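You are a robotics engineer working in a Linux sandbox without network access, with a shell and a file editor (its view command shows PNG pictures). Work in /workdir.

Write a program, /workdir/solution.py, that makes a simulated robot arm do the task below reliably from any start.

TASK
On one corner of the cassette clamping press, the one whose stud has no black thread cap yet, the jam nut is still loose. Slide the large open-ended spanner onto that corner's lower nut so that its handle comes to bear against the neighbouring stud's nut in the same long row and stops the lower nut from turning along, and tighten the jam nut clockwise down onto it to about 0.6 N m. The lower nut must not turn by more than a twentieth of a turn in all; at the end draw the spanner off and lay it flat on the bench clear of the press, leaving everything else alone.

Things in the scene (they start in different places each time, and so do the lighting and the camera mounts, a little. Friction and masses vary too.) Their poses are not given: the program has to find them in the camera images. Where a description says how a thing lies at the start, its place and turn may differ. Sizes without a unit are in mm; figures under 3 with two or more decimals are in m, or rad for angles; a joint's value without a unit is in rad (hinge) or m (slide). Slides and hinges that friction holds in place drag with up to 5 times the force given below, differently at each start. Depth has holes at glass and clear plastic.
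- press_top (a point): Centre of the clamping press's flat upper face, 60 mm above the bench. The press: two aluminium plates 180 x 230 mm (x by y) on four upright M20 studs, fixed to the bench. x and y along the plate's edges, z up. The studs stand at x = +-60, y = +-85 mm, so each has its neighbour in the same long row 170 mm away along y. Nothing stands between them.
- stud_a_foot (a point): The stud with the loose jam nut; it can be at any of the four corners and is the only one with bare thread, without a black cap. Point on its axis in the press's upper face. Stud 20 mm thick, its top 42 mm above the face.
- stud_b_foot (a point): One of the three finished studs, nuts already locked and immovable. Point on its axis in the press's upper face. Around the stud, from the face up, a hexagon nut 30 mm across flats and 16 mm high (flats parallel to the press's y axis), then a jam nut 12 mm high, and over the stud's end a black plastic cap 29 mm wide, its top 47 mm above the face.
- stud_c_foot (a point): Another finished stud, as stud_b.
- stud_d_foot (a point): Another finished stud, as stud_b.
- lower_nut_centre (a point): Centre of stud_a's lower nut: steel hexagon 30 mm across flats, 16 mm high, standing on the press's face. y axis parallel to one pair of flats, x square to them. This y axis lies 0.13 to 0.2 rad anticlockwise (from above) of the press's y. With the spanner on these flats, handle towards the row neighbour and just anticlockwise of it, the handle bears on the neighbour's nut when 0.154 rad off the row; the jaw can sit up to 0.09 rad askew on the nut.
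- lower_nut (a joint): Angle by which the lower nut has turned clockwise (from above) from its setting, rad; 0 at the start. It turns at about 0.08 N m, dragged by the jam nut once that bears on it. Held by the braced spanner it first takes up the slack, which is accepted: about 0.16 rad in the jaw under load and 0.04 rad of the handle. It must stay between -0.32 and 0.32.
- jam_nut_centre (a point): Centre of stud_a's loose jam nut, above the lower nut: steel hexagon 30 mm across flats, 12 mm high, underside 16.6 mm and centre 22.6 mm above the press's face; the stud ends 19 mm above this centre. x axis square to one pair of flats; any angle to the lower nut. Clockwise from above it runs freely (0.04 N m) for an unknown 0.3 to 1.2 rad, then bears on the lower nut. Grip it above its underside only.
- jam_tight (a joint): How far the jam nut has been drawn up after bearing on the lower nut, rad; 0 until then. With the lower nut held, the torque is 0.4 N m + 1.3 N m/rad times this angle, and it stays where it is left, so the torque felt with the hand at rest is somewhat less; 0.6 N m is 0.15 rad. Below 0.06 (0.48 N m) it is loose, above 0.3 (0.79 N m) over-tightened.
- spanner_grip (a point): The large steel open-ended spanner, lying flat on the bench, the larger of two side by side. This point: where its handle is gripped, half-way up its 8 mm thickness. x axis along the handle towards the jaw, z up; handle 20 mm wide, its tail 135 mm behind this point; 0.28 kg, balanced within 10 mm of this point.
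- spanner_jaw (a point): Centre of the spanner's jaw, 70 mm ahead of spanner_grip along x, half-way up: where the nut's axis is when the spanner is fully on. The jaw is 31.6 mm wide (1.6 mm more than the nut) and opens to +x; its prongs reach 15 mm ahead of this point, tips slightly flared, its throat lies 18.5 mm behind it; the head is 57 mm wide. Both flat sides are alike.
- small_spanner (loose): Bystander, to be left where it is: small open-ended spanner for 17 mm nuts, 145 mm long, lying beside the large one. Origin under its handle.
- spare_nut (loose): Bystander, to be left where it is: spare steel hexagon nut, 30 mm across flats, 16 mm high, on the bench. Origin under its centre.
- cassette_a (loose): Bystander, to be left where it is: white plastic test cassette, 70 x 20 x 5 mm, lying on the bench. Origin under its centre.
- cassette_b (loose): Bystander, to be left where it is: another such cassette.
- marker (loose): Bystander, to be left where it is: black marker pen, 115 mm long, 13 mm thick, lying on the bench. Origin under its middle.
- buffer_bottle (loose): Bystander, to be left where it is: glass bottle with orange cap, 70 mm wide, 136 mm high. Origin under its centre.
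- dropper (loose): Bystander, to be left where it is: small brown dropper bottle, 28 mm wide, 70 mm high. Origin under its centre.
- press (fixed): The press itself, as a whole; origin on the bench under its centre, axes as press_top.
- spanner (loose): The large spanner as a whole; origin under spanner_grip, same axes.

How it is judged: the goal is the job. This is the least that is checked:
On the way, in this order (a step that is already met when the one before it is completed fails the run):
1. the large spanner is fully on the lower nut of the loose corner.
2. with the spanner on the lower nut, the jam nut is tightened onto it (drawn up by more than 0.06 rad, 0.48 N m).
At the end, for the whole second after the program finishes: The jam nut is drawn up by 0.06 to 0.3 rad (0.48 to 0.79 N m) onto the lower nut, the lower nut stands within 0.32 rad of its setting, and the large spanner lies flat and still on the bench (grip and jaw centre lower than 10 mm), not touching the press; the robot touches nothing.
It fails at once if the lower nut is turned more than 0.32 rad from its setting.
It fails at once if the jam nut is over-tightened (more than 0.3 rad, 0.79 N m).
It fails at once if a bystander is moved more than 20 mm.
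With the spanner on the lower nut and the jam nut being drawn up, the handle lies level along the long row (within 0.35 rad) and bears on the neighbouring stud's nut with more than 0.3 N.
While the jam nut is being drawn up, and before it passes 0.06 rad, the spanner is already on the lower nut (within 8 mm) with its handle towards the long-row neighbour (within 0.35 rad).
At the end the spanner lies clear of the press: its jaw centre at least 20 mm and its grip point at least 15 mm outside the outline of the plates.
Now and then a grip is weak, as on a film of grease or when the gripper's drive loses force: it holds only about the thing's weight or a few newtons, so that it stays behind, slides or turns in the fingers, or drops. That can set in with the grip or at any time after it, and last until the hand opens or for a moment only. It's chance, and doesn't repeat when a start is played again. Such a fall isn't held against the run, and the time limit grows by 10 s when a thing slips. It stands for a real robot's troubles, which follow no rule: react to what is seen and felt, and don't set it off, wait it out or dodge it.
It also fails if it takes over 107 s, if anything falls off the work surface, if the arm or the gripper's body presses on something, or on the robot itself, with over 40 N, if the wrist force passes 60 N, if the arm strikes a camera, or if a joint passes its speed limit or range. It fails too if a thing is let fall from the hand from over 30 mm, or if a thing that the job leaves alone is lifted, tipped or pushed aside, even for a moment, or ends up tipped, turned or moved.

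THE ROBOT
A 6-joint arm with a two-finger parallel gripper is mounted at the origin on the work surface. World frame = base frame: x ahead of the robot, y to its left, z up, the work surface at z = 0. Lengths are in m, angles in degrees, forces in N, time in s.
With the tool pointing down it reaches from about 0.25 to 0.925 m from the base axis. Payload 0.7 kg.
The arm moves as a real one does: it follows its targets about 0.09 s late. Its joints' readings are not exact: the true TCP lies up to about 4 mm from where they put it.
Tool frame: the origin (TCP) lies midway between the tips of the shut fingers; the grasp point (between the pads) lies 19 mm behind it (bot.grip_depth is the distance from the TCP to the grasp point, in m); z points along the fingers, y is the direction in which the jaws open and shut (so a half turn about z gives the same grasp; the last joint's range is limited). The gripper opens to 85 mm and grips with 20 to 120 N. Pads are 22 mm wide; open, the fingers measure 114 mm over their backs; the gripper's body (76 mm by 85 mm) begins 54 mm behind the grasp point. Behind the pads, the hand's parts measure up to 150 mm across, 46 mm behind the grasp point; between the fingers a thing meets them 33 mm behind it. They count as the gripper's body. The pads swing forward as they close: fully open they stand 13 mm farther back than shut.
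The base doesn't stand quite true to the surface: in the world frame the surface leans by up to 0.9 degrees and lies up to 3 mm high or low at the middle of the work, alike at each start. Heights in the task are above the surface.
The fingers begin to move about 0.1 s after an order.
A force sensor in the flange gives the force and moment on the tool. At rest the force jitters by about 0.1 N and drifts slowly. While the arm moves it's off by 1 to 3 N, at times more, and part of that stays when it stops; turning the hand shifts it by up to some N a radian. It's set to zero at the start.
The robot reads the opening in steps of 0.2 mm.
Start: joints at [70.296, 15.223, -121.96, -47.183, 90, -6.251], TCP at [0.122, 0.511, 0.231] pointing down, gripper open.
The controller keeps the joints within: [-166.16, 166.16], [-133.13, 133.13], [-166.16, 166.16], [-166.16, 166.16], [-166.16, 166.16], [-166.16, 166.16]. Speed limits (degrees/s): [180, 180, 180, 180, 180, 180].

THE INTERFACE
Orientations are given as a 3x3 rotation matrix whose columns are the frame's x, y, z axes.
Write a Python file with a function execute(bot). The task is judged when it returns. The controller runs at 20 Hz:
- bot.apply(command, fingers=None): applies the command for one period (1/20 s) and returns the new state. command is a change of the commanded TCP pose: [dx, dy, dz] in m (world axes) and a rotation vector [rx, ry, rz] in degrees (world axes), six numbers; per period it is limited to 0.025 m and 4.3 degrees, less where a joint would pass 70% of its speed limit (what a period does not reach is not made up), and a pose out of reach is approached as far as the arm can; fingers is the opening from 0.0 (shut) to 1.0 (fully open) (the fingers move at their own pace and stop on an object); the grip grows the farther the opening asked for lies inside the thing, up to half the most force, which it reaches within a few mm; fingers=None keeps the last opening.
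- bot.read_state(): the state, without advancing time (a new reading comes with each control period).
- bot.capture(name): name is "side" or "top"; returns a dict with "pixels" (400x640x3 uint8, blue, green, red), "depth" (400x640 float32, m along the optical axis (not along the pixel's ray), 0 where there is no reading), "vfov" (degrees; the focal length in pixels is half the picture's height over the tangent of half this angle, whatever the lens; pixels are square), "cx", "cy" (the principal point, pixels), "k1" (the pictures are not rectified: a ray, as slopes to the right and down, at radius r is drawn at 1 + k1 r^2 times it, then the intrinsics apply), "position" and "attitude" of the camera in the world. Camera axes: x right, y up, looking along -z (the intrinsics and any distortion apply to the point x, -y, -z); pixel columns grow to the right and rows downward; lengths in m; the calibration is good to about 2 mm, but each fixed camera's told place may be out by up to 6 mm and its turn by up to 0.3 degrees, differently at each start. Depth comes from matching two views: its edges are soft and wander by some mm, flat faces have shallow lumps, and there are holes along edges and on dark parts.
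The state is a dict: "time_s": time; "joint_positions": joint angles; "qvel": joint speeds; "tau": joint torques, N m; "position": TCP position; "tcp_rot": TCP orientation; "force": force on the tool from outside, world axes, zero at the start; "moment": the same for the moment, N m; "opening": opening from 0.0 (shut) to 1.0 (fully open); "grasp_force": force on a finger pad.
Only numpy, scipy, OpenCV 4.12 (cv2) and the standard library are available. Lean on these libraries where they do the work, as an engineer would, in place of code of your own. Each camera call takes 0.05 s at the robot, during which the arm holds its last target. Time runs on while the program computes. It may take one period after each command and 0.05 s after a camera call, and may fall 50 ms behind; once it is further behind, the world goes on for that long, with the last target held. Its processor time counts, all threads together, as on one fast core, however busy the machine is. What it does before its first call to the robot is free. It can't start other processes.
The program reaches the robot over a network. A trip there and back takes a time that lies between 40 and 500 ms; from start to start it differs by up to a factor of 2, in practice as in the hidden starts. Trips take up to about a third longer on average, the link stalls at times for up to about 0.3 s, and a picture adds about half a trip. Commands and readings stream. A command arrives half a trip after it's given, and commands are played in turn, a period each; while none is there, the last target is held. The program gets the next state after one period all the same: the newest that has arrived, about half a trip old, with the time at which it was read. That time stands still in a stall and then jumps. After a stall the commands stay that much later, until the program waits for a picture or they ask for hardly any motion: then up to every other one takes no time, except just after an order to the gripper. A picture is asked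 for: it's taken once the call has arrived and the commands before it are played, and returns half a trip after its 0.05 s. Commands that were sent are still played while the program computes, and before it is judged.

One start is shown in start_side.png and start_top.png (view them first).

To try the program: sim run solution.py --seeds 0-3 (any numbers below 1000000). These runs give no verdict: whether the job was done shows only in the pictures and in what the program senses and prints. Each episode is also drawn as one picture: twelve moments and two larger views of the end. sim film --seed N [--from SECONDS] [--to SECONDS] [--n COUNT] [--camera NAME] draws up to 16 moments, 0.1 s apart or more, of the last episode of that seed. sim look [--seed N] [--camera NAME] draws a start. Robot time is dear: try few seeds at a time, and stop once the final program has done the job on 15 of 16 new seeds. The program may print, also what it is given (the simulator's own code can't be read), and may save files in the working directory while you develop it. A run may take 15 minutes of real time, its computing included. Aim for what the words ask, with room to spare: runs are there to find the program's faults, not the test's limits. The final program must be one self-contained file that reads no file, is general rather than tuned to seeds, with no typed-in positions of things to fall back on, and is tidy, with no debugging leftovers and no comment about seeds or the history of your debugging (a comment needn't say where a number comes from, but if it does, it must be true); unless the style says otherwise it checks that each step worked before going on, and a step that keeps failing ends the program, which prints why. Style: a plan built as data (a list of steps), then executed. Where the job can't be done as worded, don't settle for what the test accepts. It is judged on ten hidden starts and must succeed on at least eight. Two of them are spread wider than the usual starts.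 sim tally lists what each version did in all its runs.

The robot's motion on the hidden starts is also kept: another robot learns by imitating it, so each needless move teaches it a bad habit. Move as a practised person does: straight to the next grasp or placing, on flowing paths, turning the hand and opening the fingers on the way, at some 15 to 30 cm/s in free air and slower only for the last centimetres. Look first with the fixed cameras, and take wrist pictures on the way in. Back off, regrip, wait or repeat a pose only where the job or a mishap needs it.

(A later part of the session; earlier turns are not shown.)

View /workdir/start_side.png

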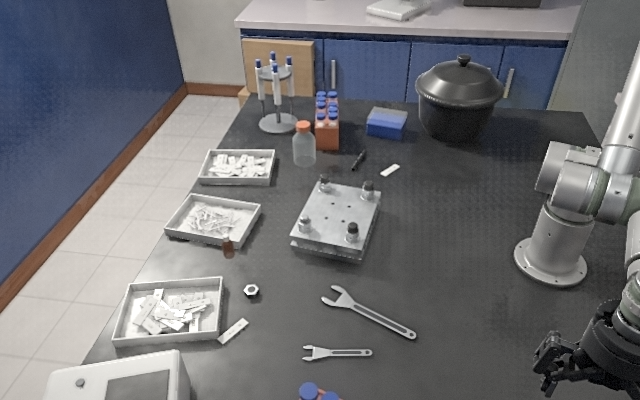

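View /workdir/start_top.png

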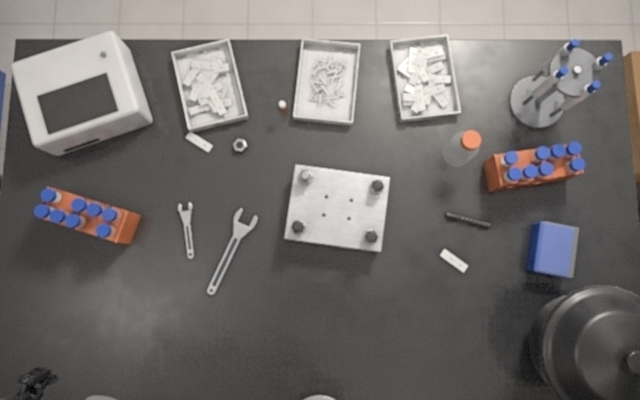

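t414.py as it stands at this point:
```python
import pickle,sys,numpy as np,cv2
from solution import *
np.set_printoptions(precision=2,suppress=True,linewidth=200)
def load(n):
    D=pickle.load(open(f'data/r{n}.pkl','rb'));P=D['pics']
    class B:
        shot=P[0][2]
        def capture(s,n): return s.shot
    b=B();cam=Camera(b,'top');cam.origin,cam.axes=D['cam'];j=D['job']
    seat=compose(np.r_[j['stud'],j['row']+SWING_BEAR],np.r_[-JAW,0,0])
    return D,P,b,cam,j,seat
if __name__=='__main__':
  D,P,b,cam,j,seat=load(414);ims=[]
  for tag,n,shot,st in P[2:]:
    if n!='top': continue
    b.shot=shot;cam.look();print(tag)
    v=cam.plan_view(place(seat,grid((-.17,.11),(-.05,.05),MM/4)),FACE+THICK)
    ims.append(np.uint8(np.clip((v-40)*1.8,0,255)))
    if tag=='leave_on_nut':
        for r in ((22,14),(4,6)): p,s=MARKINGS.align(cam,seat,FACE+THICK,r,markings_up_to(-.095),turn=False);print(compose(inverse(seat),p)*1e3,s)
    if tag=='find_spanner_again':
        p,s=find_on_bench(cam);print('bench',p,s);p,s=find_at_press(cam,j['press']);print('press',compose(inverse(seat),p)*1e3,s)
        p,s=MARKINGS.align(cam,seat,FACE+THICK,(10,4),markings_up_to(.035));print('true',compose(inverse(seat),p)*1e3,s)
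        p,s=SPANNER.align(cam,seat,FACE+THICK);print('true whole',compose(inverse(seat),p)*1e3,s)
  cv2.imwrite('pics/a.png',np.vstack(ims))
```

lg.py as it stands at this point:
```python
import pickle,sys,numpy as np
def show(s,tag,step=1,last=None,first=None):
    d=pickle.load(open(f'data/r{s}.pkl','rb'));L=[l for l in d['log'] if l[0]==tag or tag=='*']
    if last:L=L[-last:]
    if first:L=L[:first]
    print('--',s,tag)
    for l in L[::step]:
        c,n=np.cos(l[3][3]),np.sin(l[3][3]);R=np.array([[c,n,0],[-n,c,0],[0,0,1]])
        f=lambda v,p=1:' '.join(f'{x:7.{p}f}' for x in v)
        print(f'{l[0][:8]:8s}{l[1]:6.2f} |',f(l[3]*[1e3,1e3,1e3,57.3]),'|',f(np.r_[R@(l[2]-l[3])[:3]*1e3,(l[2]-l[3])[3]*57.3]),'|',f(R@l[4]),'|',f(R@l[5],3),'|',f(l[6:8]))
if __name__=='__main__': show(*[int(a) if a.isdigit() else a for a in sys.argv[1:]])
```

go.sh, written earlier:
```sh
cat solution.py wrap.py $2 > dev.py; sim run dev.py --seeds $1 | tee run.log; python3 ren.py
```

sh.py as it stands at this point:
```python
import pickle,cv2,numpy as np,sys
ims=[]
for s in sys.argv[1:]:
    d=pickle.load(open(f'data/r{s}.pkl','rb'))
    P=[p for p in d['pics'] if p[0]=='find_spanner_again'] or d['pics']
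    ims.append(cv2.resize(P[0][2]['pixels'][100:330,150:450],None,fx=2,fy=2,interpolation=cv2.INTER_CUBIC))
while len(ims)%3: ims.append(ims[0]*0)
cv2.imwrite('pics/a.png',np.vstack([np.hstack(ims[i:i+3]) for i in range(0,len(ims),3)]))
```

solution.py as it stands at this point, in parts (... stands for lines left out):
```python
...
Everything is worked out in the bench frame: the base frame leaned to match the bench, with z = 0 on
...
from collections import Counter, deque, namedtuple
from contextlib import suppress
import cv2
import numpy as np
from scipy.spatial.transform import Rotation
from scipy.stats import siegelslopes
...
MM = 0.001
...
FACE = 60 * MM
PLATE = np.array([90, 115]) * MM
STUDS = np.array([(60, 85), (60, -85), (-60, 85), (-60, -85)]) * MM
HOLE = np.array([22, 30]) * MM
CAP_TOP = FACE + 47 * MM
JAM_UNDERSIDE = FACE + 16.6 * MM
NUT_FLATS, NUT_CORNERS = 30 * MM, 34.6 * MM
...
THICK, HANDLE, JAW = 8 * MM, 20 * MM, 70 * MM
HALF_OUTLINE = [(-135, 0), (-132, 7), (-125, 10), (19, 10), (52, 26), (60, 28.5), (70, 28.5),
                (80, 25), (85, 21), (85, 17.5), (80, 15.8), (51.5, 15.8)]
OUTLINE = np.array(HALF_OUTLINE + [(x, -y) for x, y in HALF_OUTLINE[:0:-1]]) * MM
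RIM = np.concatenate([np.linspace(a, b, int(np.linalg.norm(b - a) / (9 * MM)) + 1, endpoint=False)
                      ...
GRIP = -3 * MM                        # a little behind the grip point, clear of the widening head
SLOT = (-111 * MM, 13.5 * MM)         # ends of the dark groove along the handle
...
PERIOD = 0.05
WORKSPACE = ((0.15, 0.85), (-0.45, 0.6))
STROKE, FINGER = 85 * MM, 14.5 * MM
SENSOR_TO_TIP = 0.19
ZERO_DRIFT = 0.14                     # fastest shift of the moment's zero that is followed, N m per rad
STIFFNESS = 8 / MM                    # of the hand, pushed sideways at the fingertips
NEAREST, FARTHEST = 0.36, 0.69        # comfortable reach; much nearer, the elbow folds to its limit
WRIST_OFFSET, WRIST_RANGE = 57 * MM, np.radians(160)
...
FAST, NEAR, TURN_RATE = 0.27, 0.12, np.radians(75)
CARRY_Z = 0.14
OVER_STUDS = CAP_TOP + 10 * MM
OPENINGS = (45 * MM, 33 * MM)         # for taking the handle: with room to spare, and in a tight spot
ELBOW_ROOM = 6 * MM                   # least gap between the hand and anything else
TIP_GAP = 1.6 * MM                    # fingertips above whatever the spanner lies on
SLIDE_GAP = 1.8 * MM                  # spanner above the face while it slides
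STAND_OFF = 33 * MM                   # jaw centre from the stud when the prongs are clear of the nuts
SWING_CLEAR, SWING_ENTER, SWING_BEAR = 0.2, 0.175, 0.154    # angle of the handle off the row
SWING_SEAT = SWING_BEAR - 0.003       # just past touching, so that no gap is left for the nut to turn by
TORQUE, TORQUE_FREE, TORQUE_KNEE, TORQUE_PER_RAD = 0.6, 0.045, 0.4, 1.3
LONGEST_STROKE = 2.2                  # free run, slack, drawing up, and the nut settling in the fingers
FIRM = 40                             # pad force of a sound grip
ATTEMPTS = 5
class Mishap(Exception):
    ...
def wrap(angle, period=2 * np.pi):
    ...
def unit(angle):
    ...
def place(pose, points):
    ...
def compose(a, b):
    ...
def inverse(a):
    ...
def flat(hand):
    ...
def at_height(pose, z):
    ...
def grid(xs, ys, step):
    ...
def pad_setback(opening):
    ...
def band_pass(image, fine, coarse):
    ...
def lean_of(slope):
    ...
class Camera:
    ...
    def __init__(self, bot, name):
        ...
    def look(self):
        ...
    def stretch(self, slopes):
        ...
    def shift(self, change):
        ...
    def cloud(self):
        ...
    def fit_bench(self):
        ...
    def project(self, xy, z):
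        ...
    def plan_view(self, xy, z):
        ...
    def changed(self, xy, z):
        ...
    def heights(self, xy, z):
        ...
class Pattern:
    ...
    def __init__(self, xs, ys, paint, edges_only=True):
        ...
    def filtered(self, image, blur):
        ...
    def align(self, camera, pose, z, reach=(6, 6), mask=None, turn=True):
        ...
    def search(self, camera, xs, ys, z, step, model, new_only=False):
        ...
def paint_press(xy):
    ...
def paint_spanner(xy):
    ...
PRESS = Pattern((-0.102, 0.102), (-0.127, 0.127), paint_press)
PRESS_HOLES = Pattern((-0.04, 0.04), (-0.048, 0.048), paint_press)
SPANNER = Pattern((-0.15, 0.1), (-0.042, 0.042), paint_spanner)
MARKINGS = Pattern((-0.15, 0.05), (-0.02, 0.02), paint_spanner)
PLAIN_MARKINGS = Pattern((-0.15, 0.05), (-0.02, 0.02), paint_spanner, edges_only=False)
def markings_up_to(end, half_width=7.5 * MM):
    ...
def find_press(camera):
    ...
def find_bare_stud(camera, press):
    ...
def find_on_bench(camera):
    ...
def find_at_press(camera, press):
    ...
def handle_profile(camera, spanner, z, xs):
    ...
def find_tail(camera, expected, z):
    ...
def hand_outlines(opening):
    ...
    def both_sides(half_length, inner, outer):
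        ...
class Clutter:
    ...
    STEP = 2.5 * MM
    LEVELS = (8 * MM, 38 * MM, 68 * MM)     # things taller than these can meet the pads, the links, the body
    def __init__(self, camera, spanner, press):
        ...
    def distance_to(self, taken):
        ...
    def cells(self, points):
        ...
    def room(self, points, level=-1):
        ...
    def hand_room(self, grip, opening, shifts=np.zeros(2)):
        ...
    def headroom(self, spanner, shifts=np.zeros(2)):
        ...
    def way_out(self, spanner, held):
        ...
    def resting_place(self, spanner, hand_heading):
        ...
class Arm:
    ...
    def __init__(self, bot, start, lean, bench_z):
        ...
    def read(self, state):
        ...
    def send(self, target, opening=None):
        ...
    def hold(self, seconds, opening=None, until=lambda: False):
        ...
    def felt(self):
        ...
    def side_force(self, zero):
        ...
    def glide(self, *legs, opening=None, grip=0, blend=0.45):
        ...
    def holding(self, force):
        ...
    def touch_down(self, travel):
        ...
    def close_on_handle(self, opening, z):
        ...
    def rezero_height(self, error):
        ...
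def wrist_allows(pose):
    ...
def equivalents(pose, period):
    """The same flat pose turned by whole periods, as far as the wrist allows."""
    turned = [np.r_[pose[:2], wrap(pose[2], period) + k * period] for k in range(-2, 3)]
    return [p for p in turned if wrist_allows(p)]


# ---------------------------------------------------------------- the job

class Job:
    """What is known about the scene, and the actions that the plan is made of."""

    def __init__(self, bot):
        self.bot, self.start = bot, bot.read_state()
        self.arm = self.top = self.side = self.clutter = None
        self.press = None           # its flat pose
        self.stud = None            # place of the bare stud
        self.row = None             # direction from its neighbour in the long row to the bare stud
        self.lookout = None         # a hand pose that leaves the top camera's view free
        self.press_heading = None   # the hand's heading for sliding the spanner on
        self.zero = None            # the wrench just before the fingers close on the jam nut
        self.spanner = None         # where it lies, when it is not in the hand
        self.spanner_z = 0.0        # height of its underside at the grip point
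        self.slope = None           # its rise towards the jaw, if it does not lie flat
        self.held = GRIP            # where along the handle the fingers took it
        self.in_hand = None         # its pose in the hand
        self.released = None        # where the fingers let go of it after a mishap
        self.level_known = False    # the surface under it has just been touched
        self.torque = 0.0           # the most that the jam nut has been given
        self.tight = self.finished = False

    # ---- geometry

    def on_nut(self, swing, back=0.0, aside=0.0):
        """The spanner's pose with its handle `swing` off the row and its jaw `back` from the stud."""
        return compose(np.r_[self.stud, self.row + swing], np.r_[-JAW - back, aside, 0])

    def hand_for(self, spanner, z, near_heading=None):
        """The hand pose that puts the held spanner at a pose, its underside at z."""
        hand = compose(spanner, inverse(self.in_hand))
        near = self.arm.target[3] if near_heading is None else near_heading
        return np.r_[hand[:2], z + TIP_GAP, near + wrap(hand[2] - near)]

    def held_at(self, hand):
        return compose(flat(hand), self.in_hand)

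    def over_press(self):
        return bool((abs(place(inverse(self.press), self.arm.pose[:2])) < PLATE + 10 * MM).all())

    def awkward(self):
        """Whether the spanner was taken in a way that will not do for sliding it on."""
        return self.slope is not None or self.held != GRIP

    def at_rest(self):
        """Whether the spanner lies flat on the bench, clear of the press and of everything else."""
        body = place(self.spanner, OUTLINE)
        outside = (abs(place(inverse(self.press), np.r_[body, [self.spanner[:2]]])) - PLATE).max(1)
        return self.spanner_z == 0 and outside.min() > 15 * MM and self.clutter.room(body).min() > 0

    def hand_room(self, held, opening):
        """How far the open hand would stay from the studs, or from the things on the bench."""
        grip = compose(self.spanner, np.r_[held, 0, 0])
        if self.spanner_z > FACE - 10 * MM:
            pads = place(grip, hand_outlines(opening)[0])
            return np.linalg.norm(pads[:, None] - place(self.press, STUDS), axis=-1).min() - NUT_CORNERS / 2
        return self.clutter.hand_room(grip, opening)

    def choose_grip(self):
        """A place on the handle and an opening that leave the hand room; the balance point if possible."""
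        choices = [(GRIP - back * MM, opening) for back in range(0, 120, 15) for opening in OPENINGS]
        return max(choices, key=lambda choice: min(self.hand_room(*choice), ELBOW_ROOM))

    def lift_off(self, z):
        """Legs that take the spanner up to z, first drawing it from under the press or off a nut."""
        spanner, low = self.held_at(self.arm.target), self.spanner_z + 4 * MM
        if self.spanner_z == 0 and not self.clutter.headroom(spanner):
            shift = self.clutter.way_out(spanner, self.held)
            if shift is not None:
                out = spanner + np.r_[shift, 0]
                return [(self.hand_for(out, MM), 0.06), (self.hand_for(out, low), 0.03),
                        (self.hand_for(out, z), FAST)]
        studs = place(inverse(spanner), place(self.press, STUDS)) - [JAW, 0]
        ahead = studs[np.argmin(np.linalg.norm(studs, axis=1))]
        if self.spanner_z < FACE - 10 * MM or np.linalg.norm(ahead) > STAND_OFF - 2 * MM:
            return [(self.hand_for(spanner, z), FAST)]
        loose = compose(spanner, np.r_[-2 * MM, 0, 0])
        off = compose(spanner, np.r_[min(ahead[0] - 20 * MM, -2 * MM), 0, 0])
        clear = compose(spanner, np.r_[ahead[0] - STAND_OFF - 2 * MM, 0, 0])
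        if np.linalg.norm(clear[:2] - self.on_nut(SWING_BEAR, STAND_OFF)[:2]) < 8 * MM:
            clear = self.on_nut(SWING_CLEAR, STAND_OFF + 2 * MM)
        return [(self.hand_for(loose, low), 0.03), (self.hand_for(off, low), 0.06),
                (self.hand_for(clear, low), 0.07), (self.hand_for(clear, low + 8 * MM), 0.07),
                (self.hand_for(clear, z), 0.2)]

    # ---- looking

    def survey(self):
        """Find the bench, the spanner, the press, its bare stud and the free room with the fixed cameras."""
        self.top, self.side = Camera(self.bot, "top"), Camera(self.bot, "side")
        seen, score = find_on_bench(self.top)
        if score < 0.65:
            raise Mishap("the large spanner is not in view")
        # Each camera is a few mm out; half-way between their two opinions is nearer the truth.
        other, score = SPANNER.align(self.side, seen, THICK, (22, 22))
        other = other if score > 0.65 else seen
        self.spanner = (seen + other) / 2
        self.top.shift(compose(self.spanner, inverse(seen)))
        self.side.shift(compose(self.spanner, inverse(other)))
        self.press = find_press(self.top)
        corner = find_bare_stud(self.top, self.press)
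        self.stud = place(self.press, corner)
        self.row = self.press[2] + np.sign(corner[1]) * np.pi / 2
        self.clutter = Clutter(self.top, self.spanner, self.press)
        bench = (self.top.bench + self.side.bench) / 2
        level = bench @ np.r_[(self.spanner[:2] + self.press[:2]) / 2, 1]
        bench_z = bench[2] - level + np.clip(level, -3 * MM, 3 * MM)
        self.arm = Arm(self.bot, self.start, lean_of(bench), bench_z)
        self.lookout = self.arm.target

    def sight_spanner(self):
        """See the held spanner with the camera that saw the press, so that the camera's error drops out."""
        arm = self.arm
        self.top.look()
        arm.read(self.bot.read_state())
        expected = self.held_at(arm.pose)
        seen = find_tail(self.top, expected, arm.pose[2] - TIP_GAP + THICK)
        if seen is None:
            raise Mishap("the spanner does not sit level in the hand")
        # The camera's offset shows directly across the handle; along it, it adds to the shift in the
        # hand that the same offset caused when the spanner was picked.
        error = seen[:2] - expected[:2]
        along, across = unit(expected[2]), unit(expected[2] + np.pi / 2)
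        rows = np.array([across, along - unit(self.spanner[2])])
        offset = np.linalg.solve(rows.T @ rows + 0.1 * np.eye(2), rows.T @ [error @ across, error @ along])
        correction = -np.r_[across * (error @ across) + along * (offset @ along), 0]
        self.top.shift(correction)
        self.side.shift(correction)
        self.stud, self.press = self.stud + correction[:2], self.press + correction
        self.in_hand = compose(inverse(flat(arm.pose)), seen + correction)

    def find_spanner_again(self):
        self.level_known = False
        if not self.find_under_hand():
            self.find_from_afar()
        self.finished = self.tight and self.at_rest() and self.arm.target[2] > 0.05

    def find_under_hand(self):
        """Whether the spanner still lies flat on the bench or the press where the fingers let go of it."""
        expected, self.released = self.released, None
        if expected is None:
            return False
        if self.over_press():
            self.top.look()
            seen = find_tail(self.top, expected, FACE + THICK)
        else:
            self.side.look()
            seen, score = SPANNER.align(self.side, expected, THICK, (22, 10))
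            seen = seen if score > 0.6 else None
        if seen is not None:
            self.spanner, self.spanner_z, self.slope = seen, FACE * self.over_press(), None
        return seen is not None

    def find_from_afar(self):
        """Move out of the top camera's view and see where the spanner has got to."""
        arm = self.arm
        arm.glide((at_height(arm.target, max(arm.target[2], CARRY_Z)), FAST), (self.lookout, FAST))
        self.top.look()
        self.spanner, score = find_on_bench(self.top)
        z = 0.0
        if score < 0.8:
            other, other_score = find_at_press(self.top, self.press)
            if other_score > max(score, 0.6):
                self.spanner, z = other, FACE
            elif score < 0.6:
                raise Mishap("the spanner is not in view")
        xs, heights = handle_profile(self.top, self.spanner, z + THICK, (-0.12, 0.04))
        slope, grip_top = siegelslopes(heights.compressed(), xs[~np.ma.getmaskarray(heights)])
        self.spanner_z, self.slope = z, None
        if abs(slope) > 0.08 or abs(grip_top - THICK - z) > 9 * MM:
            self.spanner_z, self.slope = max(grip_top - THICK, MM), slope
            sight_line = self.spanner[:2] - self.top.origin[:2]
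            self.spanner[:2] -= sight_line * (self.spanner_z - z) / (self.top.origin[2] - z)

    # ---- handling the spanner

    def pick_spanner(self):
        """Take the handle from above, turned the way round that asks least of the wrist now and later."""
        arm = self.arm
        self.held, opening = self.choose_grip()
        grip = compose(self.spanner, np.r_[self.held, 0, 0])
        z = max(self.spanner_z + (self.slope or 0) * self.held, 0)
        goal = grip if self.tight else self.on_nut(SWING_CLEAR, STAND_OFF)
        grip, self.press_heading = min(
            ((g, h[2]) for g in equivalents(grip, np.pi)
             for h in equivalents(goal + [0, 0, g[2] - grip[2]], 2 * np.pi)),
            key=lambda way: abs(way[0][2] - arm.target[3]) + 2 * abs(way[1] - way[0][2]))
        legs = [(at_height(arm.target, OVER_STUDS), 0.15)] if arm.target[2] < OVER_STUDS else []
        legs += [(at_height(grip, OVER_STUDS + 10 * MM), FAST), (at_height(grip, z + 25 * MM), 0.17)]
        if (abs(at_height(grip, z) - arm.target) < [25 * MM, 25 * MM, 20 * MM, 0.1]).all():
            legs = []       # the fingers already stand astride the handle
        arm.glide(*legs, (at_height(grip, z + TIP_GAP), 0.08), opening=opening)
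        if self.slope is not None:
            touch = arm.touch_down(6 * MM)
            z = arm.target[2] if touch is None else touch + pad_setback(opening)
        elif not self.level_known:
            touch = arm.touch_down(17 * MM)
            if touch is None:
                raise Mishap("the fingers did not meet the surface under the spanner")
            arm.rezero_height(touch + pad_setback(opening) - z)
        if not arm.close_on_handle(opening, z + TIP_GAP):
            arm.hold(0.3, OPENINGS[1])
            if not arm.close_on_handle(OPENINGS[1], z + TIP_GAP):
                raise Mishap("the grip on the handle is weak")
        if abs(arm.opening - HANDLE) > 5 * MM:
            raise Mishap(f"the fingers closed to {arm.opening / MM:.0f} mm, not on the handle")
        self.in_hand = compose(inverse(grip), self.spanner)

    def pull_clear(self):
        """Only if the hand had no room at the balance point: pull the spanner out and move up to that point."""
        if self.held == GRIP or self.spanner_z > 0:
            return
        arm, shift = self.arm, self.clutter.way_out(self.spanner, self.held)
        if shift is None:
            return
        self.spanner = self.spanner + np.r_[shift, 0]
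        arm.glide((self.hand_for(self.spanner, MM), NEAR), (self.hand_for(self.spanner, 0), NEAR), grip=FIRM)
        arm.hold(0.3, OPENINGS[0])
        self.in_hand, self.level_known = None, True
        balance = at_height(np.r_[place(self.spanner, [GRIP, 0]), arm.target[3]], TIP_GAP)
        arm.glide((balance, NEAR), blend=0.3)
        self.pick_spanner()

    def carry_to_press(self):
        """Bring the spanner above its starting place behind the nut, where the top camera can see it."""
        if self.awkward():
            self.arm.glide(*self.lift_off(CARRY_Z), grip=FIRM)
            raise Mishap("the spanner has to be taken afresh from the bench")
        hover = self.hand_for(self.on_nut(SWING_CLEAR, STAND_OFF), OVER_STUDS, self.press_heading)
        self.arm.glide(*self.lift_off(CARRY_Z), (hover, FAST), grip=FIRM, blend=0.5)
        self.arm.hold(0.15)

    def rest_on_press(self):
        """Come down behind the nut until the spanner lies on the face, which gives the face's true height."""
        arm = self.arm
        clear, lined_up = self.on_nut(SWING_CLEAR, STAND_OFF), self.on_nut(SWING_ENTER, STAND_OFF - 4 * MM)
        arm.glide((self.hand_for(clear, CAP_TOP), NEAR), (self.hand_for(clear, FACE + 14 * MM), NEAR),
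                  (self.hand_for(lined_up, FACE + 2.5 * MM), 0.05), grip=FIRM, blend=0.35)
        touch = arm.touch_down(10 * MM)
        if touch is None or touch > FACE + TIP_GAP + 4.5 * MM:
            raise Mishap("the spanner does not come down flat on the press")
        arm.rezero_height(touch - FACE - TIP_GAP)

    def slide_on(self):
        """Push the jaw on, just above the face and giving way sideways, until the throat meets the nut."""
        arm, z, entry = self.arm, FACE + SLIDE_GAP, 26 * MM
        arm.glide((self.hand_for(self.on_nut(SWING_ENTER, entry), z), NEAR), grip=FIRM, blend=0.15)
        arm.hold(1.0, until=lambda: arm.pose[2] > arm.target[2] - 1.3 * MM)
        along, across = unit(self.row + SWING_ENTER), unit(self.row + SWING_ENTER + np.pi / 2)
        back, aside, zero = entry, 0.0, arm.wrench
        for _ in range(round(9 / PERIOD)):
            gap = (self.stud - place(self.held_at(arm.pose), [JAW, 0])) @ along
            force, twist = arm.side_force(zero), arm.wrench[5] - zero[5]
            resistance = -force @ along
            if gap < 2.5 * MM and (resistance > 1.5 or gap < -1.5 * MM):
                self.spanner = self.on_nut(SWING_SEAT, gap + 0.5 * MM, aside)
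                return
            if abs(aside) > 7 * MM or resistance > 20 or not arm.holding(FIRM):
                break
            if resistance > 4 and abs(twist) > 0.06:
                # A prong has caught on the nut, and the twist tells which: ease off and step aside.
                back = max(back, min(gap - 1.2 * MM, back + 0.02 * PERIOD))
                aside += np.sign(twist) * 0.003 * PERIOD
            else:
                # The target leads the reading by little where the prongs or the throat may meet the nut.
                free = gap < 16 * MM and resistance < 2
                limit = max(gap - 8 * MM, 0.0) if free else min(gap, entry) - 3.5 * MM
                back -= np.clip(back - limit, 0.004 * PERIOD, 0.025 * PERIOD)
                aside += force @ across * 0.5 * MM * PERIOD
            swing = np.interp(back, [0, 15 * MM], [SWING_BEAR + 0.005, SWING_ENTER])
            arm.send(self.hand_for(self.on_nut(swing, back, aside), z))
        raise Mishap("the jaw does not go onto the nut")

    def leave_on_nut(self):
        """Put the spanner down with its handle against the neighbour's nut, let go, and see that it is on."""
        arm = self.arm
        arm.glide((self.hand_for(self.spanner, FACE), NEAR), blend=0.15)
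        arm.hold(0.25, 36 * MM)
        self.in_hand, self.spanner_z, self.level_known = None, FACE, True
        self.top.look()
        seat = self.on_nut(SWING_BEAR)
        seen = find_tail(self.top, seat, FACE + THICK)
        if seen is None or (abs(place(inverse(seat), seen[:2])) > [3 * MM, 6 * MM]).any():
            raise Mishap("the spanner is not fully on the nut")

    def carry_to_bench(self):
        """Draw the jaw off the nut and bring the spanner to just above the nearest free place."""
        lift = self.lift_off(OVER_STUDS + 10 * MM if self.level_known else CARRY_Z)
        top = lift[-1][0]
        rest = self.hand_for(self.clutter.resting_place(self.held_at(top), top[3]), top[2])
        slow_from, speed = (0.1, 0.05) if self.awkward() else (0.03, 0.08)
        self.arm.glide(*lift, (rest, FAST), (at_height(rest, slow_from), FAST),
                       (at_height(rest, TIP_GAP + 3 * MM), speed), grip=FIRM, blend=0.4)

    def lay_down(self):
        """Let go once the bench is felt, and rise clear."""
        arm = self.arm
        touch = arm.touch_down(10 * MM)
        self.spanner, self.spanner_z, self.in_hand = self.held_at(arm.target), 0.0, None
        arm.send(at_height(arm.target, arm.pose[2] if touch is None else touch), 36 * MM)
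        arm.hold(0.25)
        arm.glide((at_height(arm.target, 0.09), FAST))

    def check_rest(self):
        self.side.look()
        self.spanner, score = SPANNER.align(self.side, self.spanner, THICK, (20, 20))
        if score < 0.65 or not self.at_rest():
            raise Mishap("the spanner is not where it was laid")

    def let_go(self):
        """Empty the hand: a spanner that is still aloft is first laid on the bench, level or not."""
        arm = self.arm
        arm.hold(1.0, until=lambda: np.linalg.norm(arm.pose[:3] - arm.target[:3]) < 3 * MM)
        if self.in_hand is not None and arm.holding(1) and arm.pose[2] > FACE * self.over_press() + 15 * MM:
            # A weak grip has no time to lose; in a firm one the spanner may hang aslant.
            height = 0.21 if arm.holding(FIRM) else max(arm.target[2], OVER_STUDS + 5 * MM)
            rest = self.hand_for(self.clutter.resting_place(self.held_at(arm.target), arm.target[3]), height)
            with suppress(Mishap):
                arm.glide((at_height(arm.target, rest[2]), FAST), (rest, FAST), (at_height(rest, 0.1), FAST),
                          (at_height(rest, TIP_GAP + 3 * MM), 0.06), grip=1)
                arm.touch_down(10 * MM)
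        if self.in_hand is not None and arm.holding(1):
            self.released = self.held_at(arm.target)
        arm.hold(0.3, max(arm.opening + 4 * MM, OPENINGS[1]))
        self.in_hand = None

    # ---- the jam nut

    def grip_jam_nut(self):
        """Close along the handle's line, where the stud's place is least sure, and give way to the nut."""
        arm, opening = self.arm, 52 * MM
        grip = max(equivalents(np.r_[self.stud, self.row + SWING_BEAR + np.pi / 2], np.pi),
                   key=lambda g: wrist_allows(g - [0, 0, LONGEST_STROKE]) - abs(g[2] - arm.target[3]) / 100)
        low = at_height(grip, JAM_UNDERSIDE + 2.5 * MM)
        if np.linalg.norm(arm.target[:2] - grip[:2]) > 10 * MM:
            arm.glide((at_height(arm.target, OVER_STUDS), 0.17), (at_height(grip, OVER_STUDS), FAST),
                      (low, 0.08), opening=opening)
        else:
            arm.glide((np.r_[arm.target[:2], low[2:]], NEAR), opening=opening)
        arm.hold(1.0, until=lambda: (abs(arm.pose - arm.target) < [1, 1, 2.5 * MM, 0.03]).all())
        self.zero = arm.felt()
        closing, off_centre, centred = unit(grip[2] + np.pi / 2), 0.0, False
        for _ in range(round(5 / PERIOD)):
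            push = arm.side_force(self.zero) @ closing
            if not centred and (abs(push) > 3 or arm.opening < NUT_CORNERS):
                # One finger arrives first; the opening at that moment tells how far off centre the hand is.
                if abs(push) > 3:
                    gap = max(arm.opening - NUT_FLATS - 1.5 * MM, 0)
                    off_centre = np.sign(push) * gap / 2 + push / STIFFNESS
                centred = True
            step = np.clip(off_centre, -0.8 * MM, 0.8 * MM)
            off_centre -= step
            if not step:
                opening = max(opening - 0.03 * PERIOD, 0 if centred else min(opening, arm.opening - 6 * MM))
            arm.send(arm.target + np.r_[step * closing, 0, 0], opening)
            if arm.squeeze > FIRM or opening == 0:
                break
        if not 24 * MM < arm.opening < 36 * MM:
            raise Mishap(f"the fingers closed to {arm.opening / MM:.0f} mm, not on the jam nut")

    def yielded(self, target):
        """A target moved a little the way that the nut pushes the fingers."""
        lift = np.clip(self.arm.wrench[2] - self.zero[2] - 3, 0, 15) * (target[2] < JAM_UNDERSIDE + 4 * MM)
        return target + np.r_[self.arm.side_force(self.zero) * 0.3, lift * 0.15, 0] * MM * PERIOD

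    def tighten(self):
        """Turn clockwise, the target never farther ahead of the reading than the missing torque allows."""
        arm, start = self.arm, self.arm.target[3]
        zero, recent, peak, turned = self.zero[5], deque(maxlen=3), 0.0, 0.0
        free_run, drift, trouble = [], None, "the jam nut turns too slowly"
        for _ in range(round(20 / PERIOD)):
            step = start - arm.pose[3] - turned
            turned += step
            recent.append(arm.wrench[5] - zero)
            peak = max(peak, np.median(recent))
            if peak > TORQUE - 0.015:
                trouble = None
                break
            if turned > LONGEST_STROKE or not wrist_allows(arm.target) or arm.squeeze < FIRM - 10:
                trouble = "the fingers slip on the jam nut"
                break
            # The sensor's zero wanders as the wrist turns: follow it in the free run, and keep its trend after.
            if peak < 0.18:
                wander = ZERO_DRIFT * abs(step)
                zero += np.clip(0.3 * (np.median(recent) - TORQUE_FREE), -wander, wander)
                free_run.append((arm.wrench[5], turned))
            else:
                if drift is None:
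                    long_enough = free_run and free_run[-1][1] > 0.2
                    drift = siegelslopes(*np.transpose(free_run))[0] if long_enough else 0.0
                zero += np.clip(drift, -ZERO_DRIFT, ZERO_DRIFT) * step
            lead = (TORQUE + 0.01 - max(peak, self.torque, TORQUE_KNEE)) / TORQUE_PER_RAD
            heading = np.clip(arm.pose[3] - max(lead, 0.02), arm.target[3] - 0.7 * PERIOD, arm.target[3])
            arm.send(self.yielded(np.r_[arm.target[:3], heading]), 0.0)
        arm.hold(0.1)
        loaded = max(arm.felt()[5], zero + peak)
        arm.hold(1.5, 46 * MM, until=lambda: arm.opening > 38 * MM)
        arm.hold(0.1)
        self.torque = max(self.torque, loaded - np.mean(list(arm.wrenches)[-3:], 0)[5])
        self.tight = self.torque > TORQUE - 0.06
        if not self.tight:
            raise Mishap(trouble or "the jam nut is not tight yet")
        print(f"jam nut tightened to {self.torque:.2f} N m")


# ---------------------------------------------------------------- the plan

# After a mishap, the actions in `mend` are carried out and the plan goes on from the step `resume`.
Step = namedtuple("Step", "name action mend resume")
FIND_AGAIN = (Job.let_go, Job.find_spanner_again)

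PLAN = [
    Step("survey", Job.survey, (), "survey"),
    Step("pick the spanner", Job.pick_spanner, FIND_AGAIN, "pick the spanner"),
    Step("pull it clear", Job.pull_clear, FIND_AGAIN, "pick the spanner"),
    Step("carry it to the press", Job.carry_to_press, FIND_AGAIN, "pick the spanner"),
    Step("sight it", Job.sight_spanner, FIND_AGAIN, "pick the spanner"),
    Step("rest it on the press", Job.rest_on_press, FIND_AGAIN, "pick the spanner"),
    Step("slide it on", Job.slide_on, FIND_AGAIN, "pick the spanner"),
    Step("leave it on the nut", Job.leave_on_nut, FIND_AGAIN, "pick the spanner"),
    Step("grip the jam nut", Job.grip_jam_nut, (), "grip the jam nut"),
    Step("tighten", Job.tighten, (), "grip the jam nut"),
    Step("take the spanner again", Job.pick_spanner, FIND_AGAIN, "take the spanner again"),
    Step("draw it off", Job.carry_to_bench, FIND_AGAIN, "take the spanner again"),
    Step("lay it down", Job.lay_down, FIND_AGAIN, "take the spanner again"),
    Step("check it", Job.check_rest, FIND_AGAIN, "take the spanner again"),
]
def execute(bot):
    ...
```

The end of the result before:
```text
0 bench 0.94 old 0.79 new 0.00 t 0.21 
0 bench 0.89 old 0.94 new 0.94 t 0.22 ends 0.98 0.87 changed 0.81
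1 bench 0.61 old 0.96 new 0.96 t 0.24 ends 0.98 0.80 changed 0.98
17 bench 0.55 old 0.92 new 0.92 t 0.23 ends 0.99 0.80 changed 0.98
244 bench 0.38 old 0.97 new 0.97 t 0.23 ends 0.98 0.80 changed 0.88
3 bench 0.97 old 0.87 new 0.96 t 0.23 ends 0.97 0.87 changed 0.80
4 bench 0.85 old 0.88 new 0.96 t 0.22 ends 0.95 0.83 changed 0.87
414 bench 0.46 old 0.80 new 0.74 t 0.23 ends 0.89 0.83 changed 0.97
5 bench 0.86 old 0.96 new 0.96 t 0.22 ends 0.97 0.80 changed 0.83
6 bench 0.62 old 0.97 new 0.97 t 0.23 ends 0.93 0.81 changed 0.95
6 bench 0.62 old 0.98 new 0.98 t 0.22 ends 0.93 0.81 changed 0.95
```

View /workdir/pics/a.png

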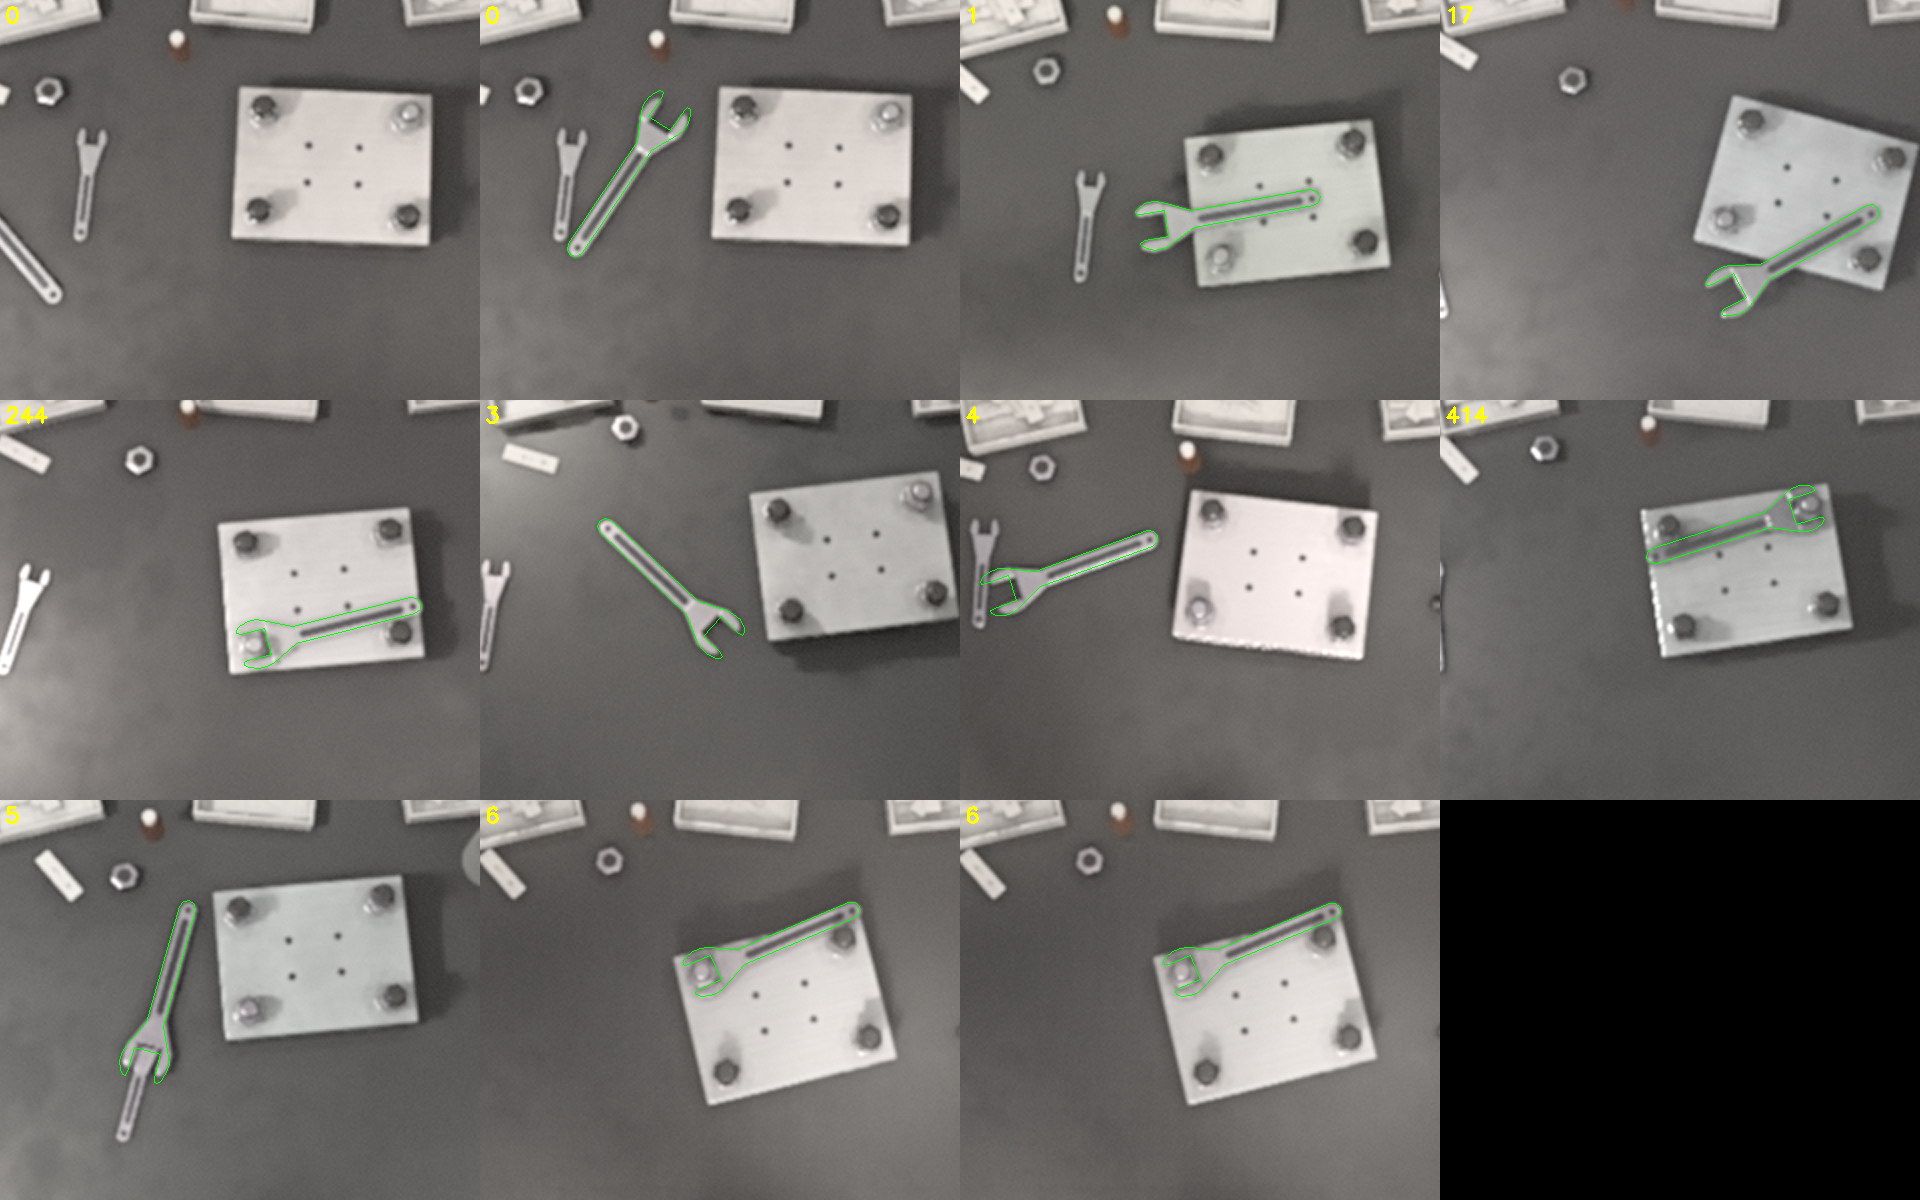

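```bash
cd /workdir && cat > ev4.py <<'E'
from t414 import *
import glob
out=[]
for f in sorted(glob.glob('data/[rs]*.pkl')):
    D=pickle.load(open(f,'rb'));shot=D['pics'][0][2] if 'pics' in D else D['top0']
    class B:
        def capture(s,n): return shot
    cam=Camera(B(),'top');p=find_press(cam);top=grid((-6*MM,6*MM),(-6*MM,6*MM),2*MM)
    sh=sorted(cam.plan_view(place(p,top+s),CAP_TOP-3*MM).mean() for s in STUDS);out.append((round(float(sh[3]/sh[2]),2),round(PRESS.align(cam,p,FACE)[1],2),f))
print(sorted(out)[:4],sorted(out,key=lambda o:o[1])[:3])
sc=[]
for f in sorted(glob.glob('looks/*.png')):
    cam.grey=np.float32(cv2.imread(f,0));sc.append((round(find_on_bench(cam)[1],2),f))
print(sorted(sc)[:8])
E
python3 ev4.py; cat > faults.txt <<'E'
{346037:[('carry_to_bench',22,10,26)],
 342015:[('carry_to_press',('y',.12),8,26)],
 359794:[('carry_to_press',('y',.10),8,26)]}
E
bash go.sh 414,0,1 inj.py
```

```text
[(1.49, 0.87, 'data/r6.pkl'), (1.49, 0.87, 'data/s6.pkl'), (1.5, 0.87, 'data/r19.pkl'), (1.5, 0.87, 'data/s19.pkl')] [(1.96, 0.71, 'data/r18.pkl'), (1.96, 0.71, 'data/s18.pkl'), (1.51, 0.74, 'data/r414.pkl')]
[(0.8, 'looks/274.png'), (0.82, 'looks/250.png'), (0.82, 'looks/271.png'), (0.83, 'looks/203.png'), (0.83, 'looks/270.png'), (0.84, 'looks/207.png'), (0.84, 'looks/208.png'), (0.85, 'looks/228.png')]
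seed 414: ran (43.88 s, 0.86 s of it while the program computed)
   {'wrist_N': 27.01, 'joint_speed': 0.46}
    [0.9 pick_spanner] dz 0.6 [6.0 carry_to_press] tail [ 4.97  5.29 -0.1 ] [10.0 rest_on_press] dz 0.2 [12.0 slide_on] [14.8 leave_on_nut] tail [-0.37  0.04  0.32] [15.5 grip_jam_nut] [20.1 tighten] jam nut tightened to 0.60 N m
    [23.7 pick_spanner] [26.2 carry_to_bench] <INJECT> draw it off: the spanner slips in the fingers
    [27.7 let_go] [28.4 find_spanner_again] [32.4 pick_spanner] dz -0.9 [38.2 carry_to_bench] [40.5 lay_down] done
    key 346037
seed 0: ran (58.03 s, 0.86 s of it while the program computed)
   {'wrist_N': 32.42, 'joint_speed': 0.5}
    [0.9 pick_spanner] dz -0.3 [5.8 carry_to_press] <INJECT> carry it to the press: the spanner slips in the fingers
    [8.4 let_go] [9.1 find_spanner_again] [13.4 pick_spanner] dz 0.9 [19.0 carry_to_press] carry it to the press: the spanner slips in the fingers
    [19.4 let_go] [24.1 pick_spanner] dz 1.1 [28.8 carry_to_press] carry it to the press: the spanner slips in the fingers
    [29.0 let_go] [29.7 pick_spanner] dz -0.0 [32.2 carry_to_press] tail [-0.05  2.95  0.3 ] [34.7 rest_on_press] dz -0.2 [36.4 slide_on] [39.9 leave_on_nut] tail [-0.17 -0.73 -0.29] [40.6 grip_jam_nut] [45.1 tighten] jam nut tightened to 0.60 N m
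    [48.9 pick_spanner] [51.3 carry_to_bench] [54.4 lay_down] done
    key 359794
seed 1: ran (63.1 s, 1.09 s of it while the program computed)
   {'wrist_N': 29.33, 'joint_speed': 0.55}
    [0.8 pick_spanner] dz -0.7 [5.2 carry_to_press] carry it to the press: the spanner slips in the fingers
    [5.8 let_go] [6.2 find_spanner_again] [8.8 pick_spanner] dz -0.0 [13.2 carry_to_press] <INJECT> carry it to the press: the spanner slips in the fingers
    [15.5 let_go] [16.2 find_spanner_again] [19.9 pick_spanner] dz 1.0 [24.5 carry_to_press] carry it to the press: the spanner has to be taken afresh from the bench
    [25.2 let_go] [30.1 pick_spanner] dz 0.6 [34.0 carry_to_press] tail None sight it: the spanner does not sit level in the hand
    [36.3 let_go] [40.4 pick_spanner] dz 0.7 [42.4 carry_to_press] tail [0.87 1.47 0.11] [44.3 rest_on_press] dz -0.3 [46.1 slide_on] [48.2 leave_on_nut] tail [ 0.52 -2.58  0.11] [48.9 grip_jam_nut] [52.5 tighten] jam nut tightened to 0.65 N m
    [54.5 pick_spanner] [57.1 carry_to_bench] [60.0 lay_down] done
    key 342015
3 run
```

```bash
cd /workdir && cat > d1.py <<'E'
from t414 import *
import sol_bak
D,P,b,cam,j,seat=load(1);ims=[]
pose,z=compose(np.r_[j['stud'],j['row']+SWING_CLEAR],np.r_[-JAW-STAND_OFF,0,0]),OVER_STUDS+THICK
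for tag,n,shot,st in P:
    if tag!='sight_spanner': continue
    b.shot=shot;cam.look();print(sol_bak.find_tail(cam,pose,z),find_tail(cam,pose,z))
    p,s=PLAIN_MARKINGS.align(cam,pose,z,(22,14),markings_up_to(-.095,5.5*MM),turn=False);print(compose(inverse(pose),p)*1e3,s,MARKINGS.align(cam,p,z,(2,2),markings_up_to(-.095),turn=False)[1],(handle_profile(cam,p,z,(-.126,0))[1][::4]-z)*1e3)
    ims.append(np.uint8(cam.plan_view(place(pose,grid((-.18,.11),(-.05,.05),MM/4)),z).clip(0,255)))
cv2.imwrite('pics/a.png',np.vstack(ims))
E
python3 d1.py; python3 lg.py 1 carry_to_press 3 | sed -n 22,60p
```

View /workdir/pics/a.png

```text
[ 0.48 -0.1   1.85] [ 0.48 -0.1   1.85]
[4.16 2.75 0.  ] 0.9710961560825803 0.9697961804384183 [-23.008322496635316 -22.295609505197376 -20.0413307499141 -20.6886522383154 -18.170579170472713 -16.090801175768775 -14.214435662923242 5.8407196858072385 -- 195.20245596526365 237.39147696704123
 244.6563302368804 244.26116024702927 247.3198221707723 249.59148921587547 236.6812519706637]
[ 0.48 -0.11  1.85] [ 0.48 -0.11  1.85]
[0.38 2.34 0.  ] 0.9744053328414611 0.9803793752384066 [-5.447438985470177 1.1398425228283937 -4.245714438893211 -4.065327914593353 -4.726618579352415 -4.3672107012735495 -2.5577547874120476 10.303652134046715 143.27966268743387 208.34999310116848
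 247.73319609341726 251.80052794816964 252.43981931071258 252.57509692974202 240.6608433903743 231.19087975985997]
carry_to 24.68 |   503.8   -26.7    62.8    98.5 |    -0.8    -1.1     9.8    -0.0 |     1.7    -2.4    -3.1 |  -0.012   0.032  -0.024 |    17.6    60.9
carry_to 24.82 |   502.9   -26.6    66.1    98.5 |    -1.1    -1.9    36.3    -0.0 |     2.1    -1.9    -4.9 |  -0.010   0.059  -0.032 |    17.6    60.9
carry_to 24.98 |   502.5   -26.7    86.9    98.5 |    -1.0    -2.4    45.2     0.0 |    -0.6    -2.5    -6.1 |   0.007   0.058  -0.028 |    17.6    60.9
carry_to 25.12 |   503.9   -26.9   121.6    98.5 |    -0.5    -1.0    19.7     0.0 |     1.3    -3.1    -1.9 |  -0.011   0.042  -0.031 |    17.6    61.0
carry_to 34.01 |   340.8   118.9     3.5    98.1 |    -0.4     0.3     0.7    -0.0 |     0.6    -2.1    -3.5 |  -0.009  -0.036  -0.017 |    17.6    60.1
carry_to 34.16 |   340.5   118.9     3.6    98.1 |    -0.4     0.0    13.0    -0.0 |     1.1    -1.8    -3.8 |  -0.002  -0.043  -0.011 |    17.6    60.1
carry_to 34.30 |   339.6   118.7     9.3    98.1 |    -0.4    -0.9    38.1    -0.0 |     0.7    -0.9    -4.2 |   0.004  -0.052  -0.021 |    17.6    60.1
carry_to 34.46 |   338.8   118.7    33.7    98.1 |    -0.5    -1.7    51.2    -0.0 |     1.8    -1.8    -4.8 |  -0.004  -0.047  -0.026 |    17.6    60.1
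carry_to 34.60 |   337.0   118.6    68.4    98.1 |    -3.7    -4.8    50.8     0.1 |     0.9    -1.7    -3.8 |   0.036  -0.034  -0.011 |    17.6    60.1
carry_to 34.76 |   336.4   118.3   107.5    98.3 |   -22.0   -13.2    28.9     0.5 |    -0.1     0.0    -3.1 |   0.021  -0.123  -0.031 |    17.6    60.1
carry_to 34.91 |   344.0   108.1   133.3    98.9 |   -44.9   -20.8     3.1     0.9 |     1.9    -1.8    -1.6 |   0.025  -0.150  -0.007 |    17.6    60.1
carry_to 35.06 |   360.7    81.1   138.9    99.9 |   -53.2   -22.7    -5.9     1.2 |     2.1    -2.5    -3.6 |   0.014  -0.118  -0.020 |    17.6    60.1
carry_to 35.20 |   380.4    49.1   136.8   100.9 |   -56.0   -22.3    -7.3     1.4 |     0.6    -0.8    -4.4 |   0.009  -0.052  -0.010 |    17.6    60.1
carry_to 35.36 |   402.2    13.1   132.9   102.2 |   -54.6   -20.3    -6.8     1.4 |     3.6    -1.8    -4.4 |   0.003  -0.060  -0.001 |    17.6    60.1
carry_to 35.51 |   423.1   -20.9   129.5   103.4 |   -55.1   -18.7    -6.9     1.4 |    -0.2    -2.9    -1.4 |  -0.004  -0.079  -0.032 |    17.6    60.1
carry_to 35.65 |   442.9   -53.1   126.4   104.5 |   -50.6   -15.8    -6.6     1.2 |     1.1    -1.8    -2.0 |  -0.005  -0.009  -0.014 |    17.4    51.3
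carry_to 35.81 |   463.0   -85.9   123.1   105.6 |   -26.6    -7.8    -4.4     0.5 |     1.4    -3.7    -2.2 |  -0.037   0.015  -0.028 |    16.4    58.7
carry_to 35.96 |   474.2  -103.9   121.1   106.2 |    -7.4    -2.1    -2.5     0.0 |     1.1    -1.9    -1.3 |  -0.033   0.034  -0.010 |    16.4    58.7
carry_to 42.38 |   328.1  -155.4     3.2    85.5 |    -0.0     0.5     0.1     0.0 |     1.0    -1.0    -2.7 |  -0.016  -0.061  -0.009 |    17.6    60.1
carry_to 42.52 |   327.9  -155.3     3.5    85.5 |    -0.1     0.2     6.9     0.0 |     1.4    -1.1    -3.4 |  -0.003  -0.030  -0.003 |    17.6    60.1
carry_to 42.67 |   327.2  -154.7     6.3    85.5 |    -0.6    -0.5    29.3     0.0 |     0.8    -0.3    -4.1 |   0.005  -0.018  -0.003 |    17.6    60.0
carry_to 42.83 |   326.4  -154.1    23.8    85.5 |    -1.2    -1.3    48.6     0.1 |     0.8    -0.9    -4.7 |   0.012  -0.023   0.004 |    17.6    60.0
carry_to 42.98 |   325.9  -153.8    57.8    85.4 |    -1.0    -2.8    51.1     0.2 |    -0.5    -1.6    -3.1 |  -0.071   0.015   0.000 |    17.6    60.0
carry_to 43.12 |   324.1  -152.3    95.5    85.5 |     2.3   -16.9    36.8     1.9 |     1.5     2.7    -2.9 |   0.025  -0.059   0.001 |    17.6    60.1
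carry_to 43.27 |   330.4  -153.0   125.1    86.0 |    13.6   -40.5     9.5     5.6 |     0.4     0.1    -2.0 |   0.101   0.024  -0.013 |    17.6    60.1
carry_to 43.42 |   354.2  -147.2   136.8    89.2 |    17.0   -54.8    -7.7     7.6 |    -1.2     1.1    -3.0 |   0.096  -0.012  -0.024 |    17.6    60.1
carry_to 43.58 |   392.5  -136.3   134.2    94.4 |    12.1   -54.5   -10.7     7.3 |     1.5     0.0    -2.0 |   0.006  -0.032  -0.005 |    17.6    60.0
carry_to 43.73 |   429.6  -125.2   128.0    99.6 |     5.6   -43.0    -8.3     5.7 |     1.1    -0.8    -2.3 |  -0.036  -0.050  -0.008 |    17.6    60.0
carry_to 43.87 |   458.9  -116.6   123.4   103.5 |     1.5   -20.1    -4.8     2.6 |     1.2    -1.9    -2.4 |  -0.108  -0.049  -0.000 |    17.6    60.0
carry_to 44.02 |   474.0  -112.2   120.9   105.6 |     0.7    -4.5    -2.3     0.6 |     1.9    -3.2    -2.3 |  -0.079  -0.047  -0.018 |    17.6    60.0
```

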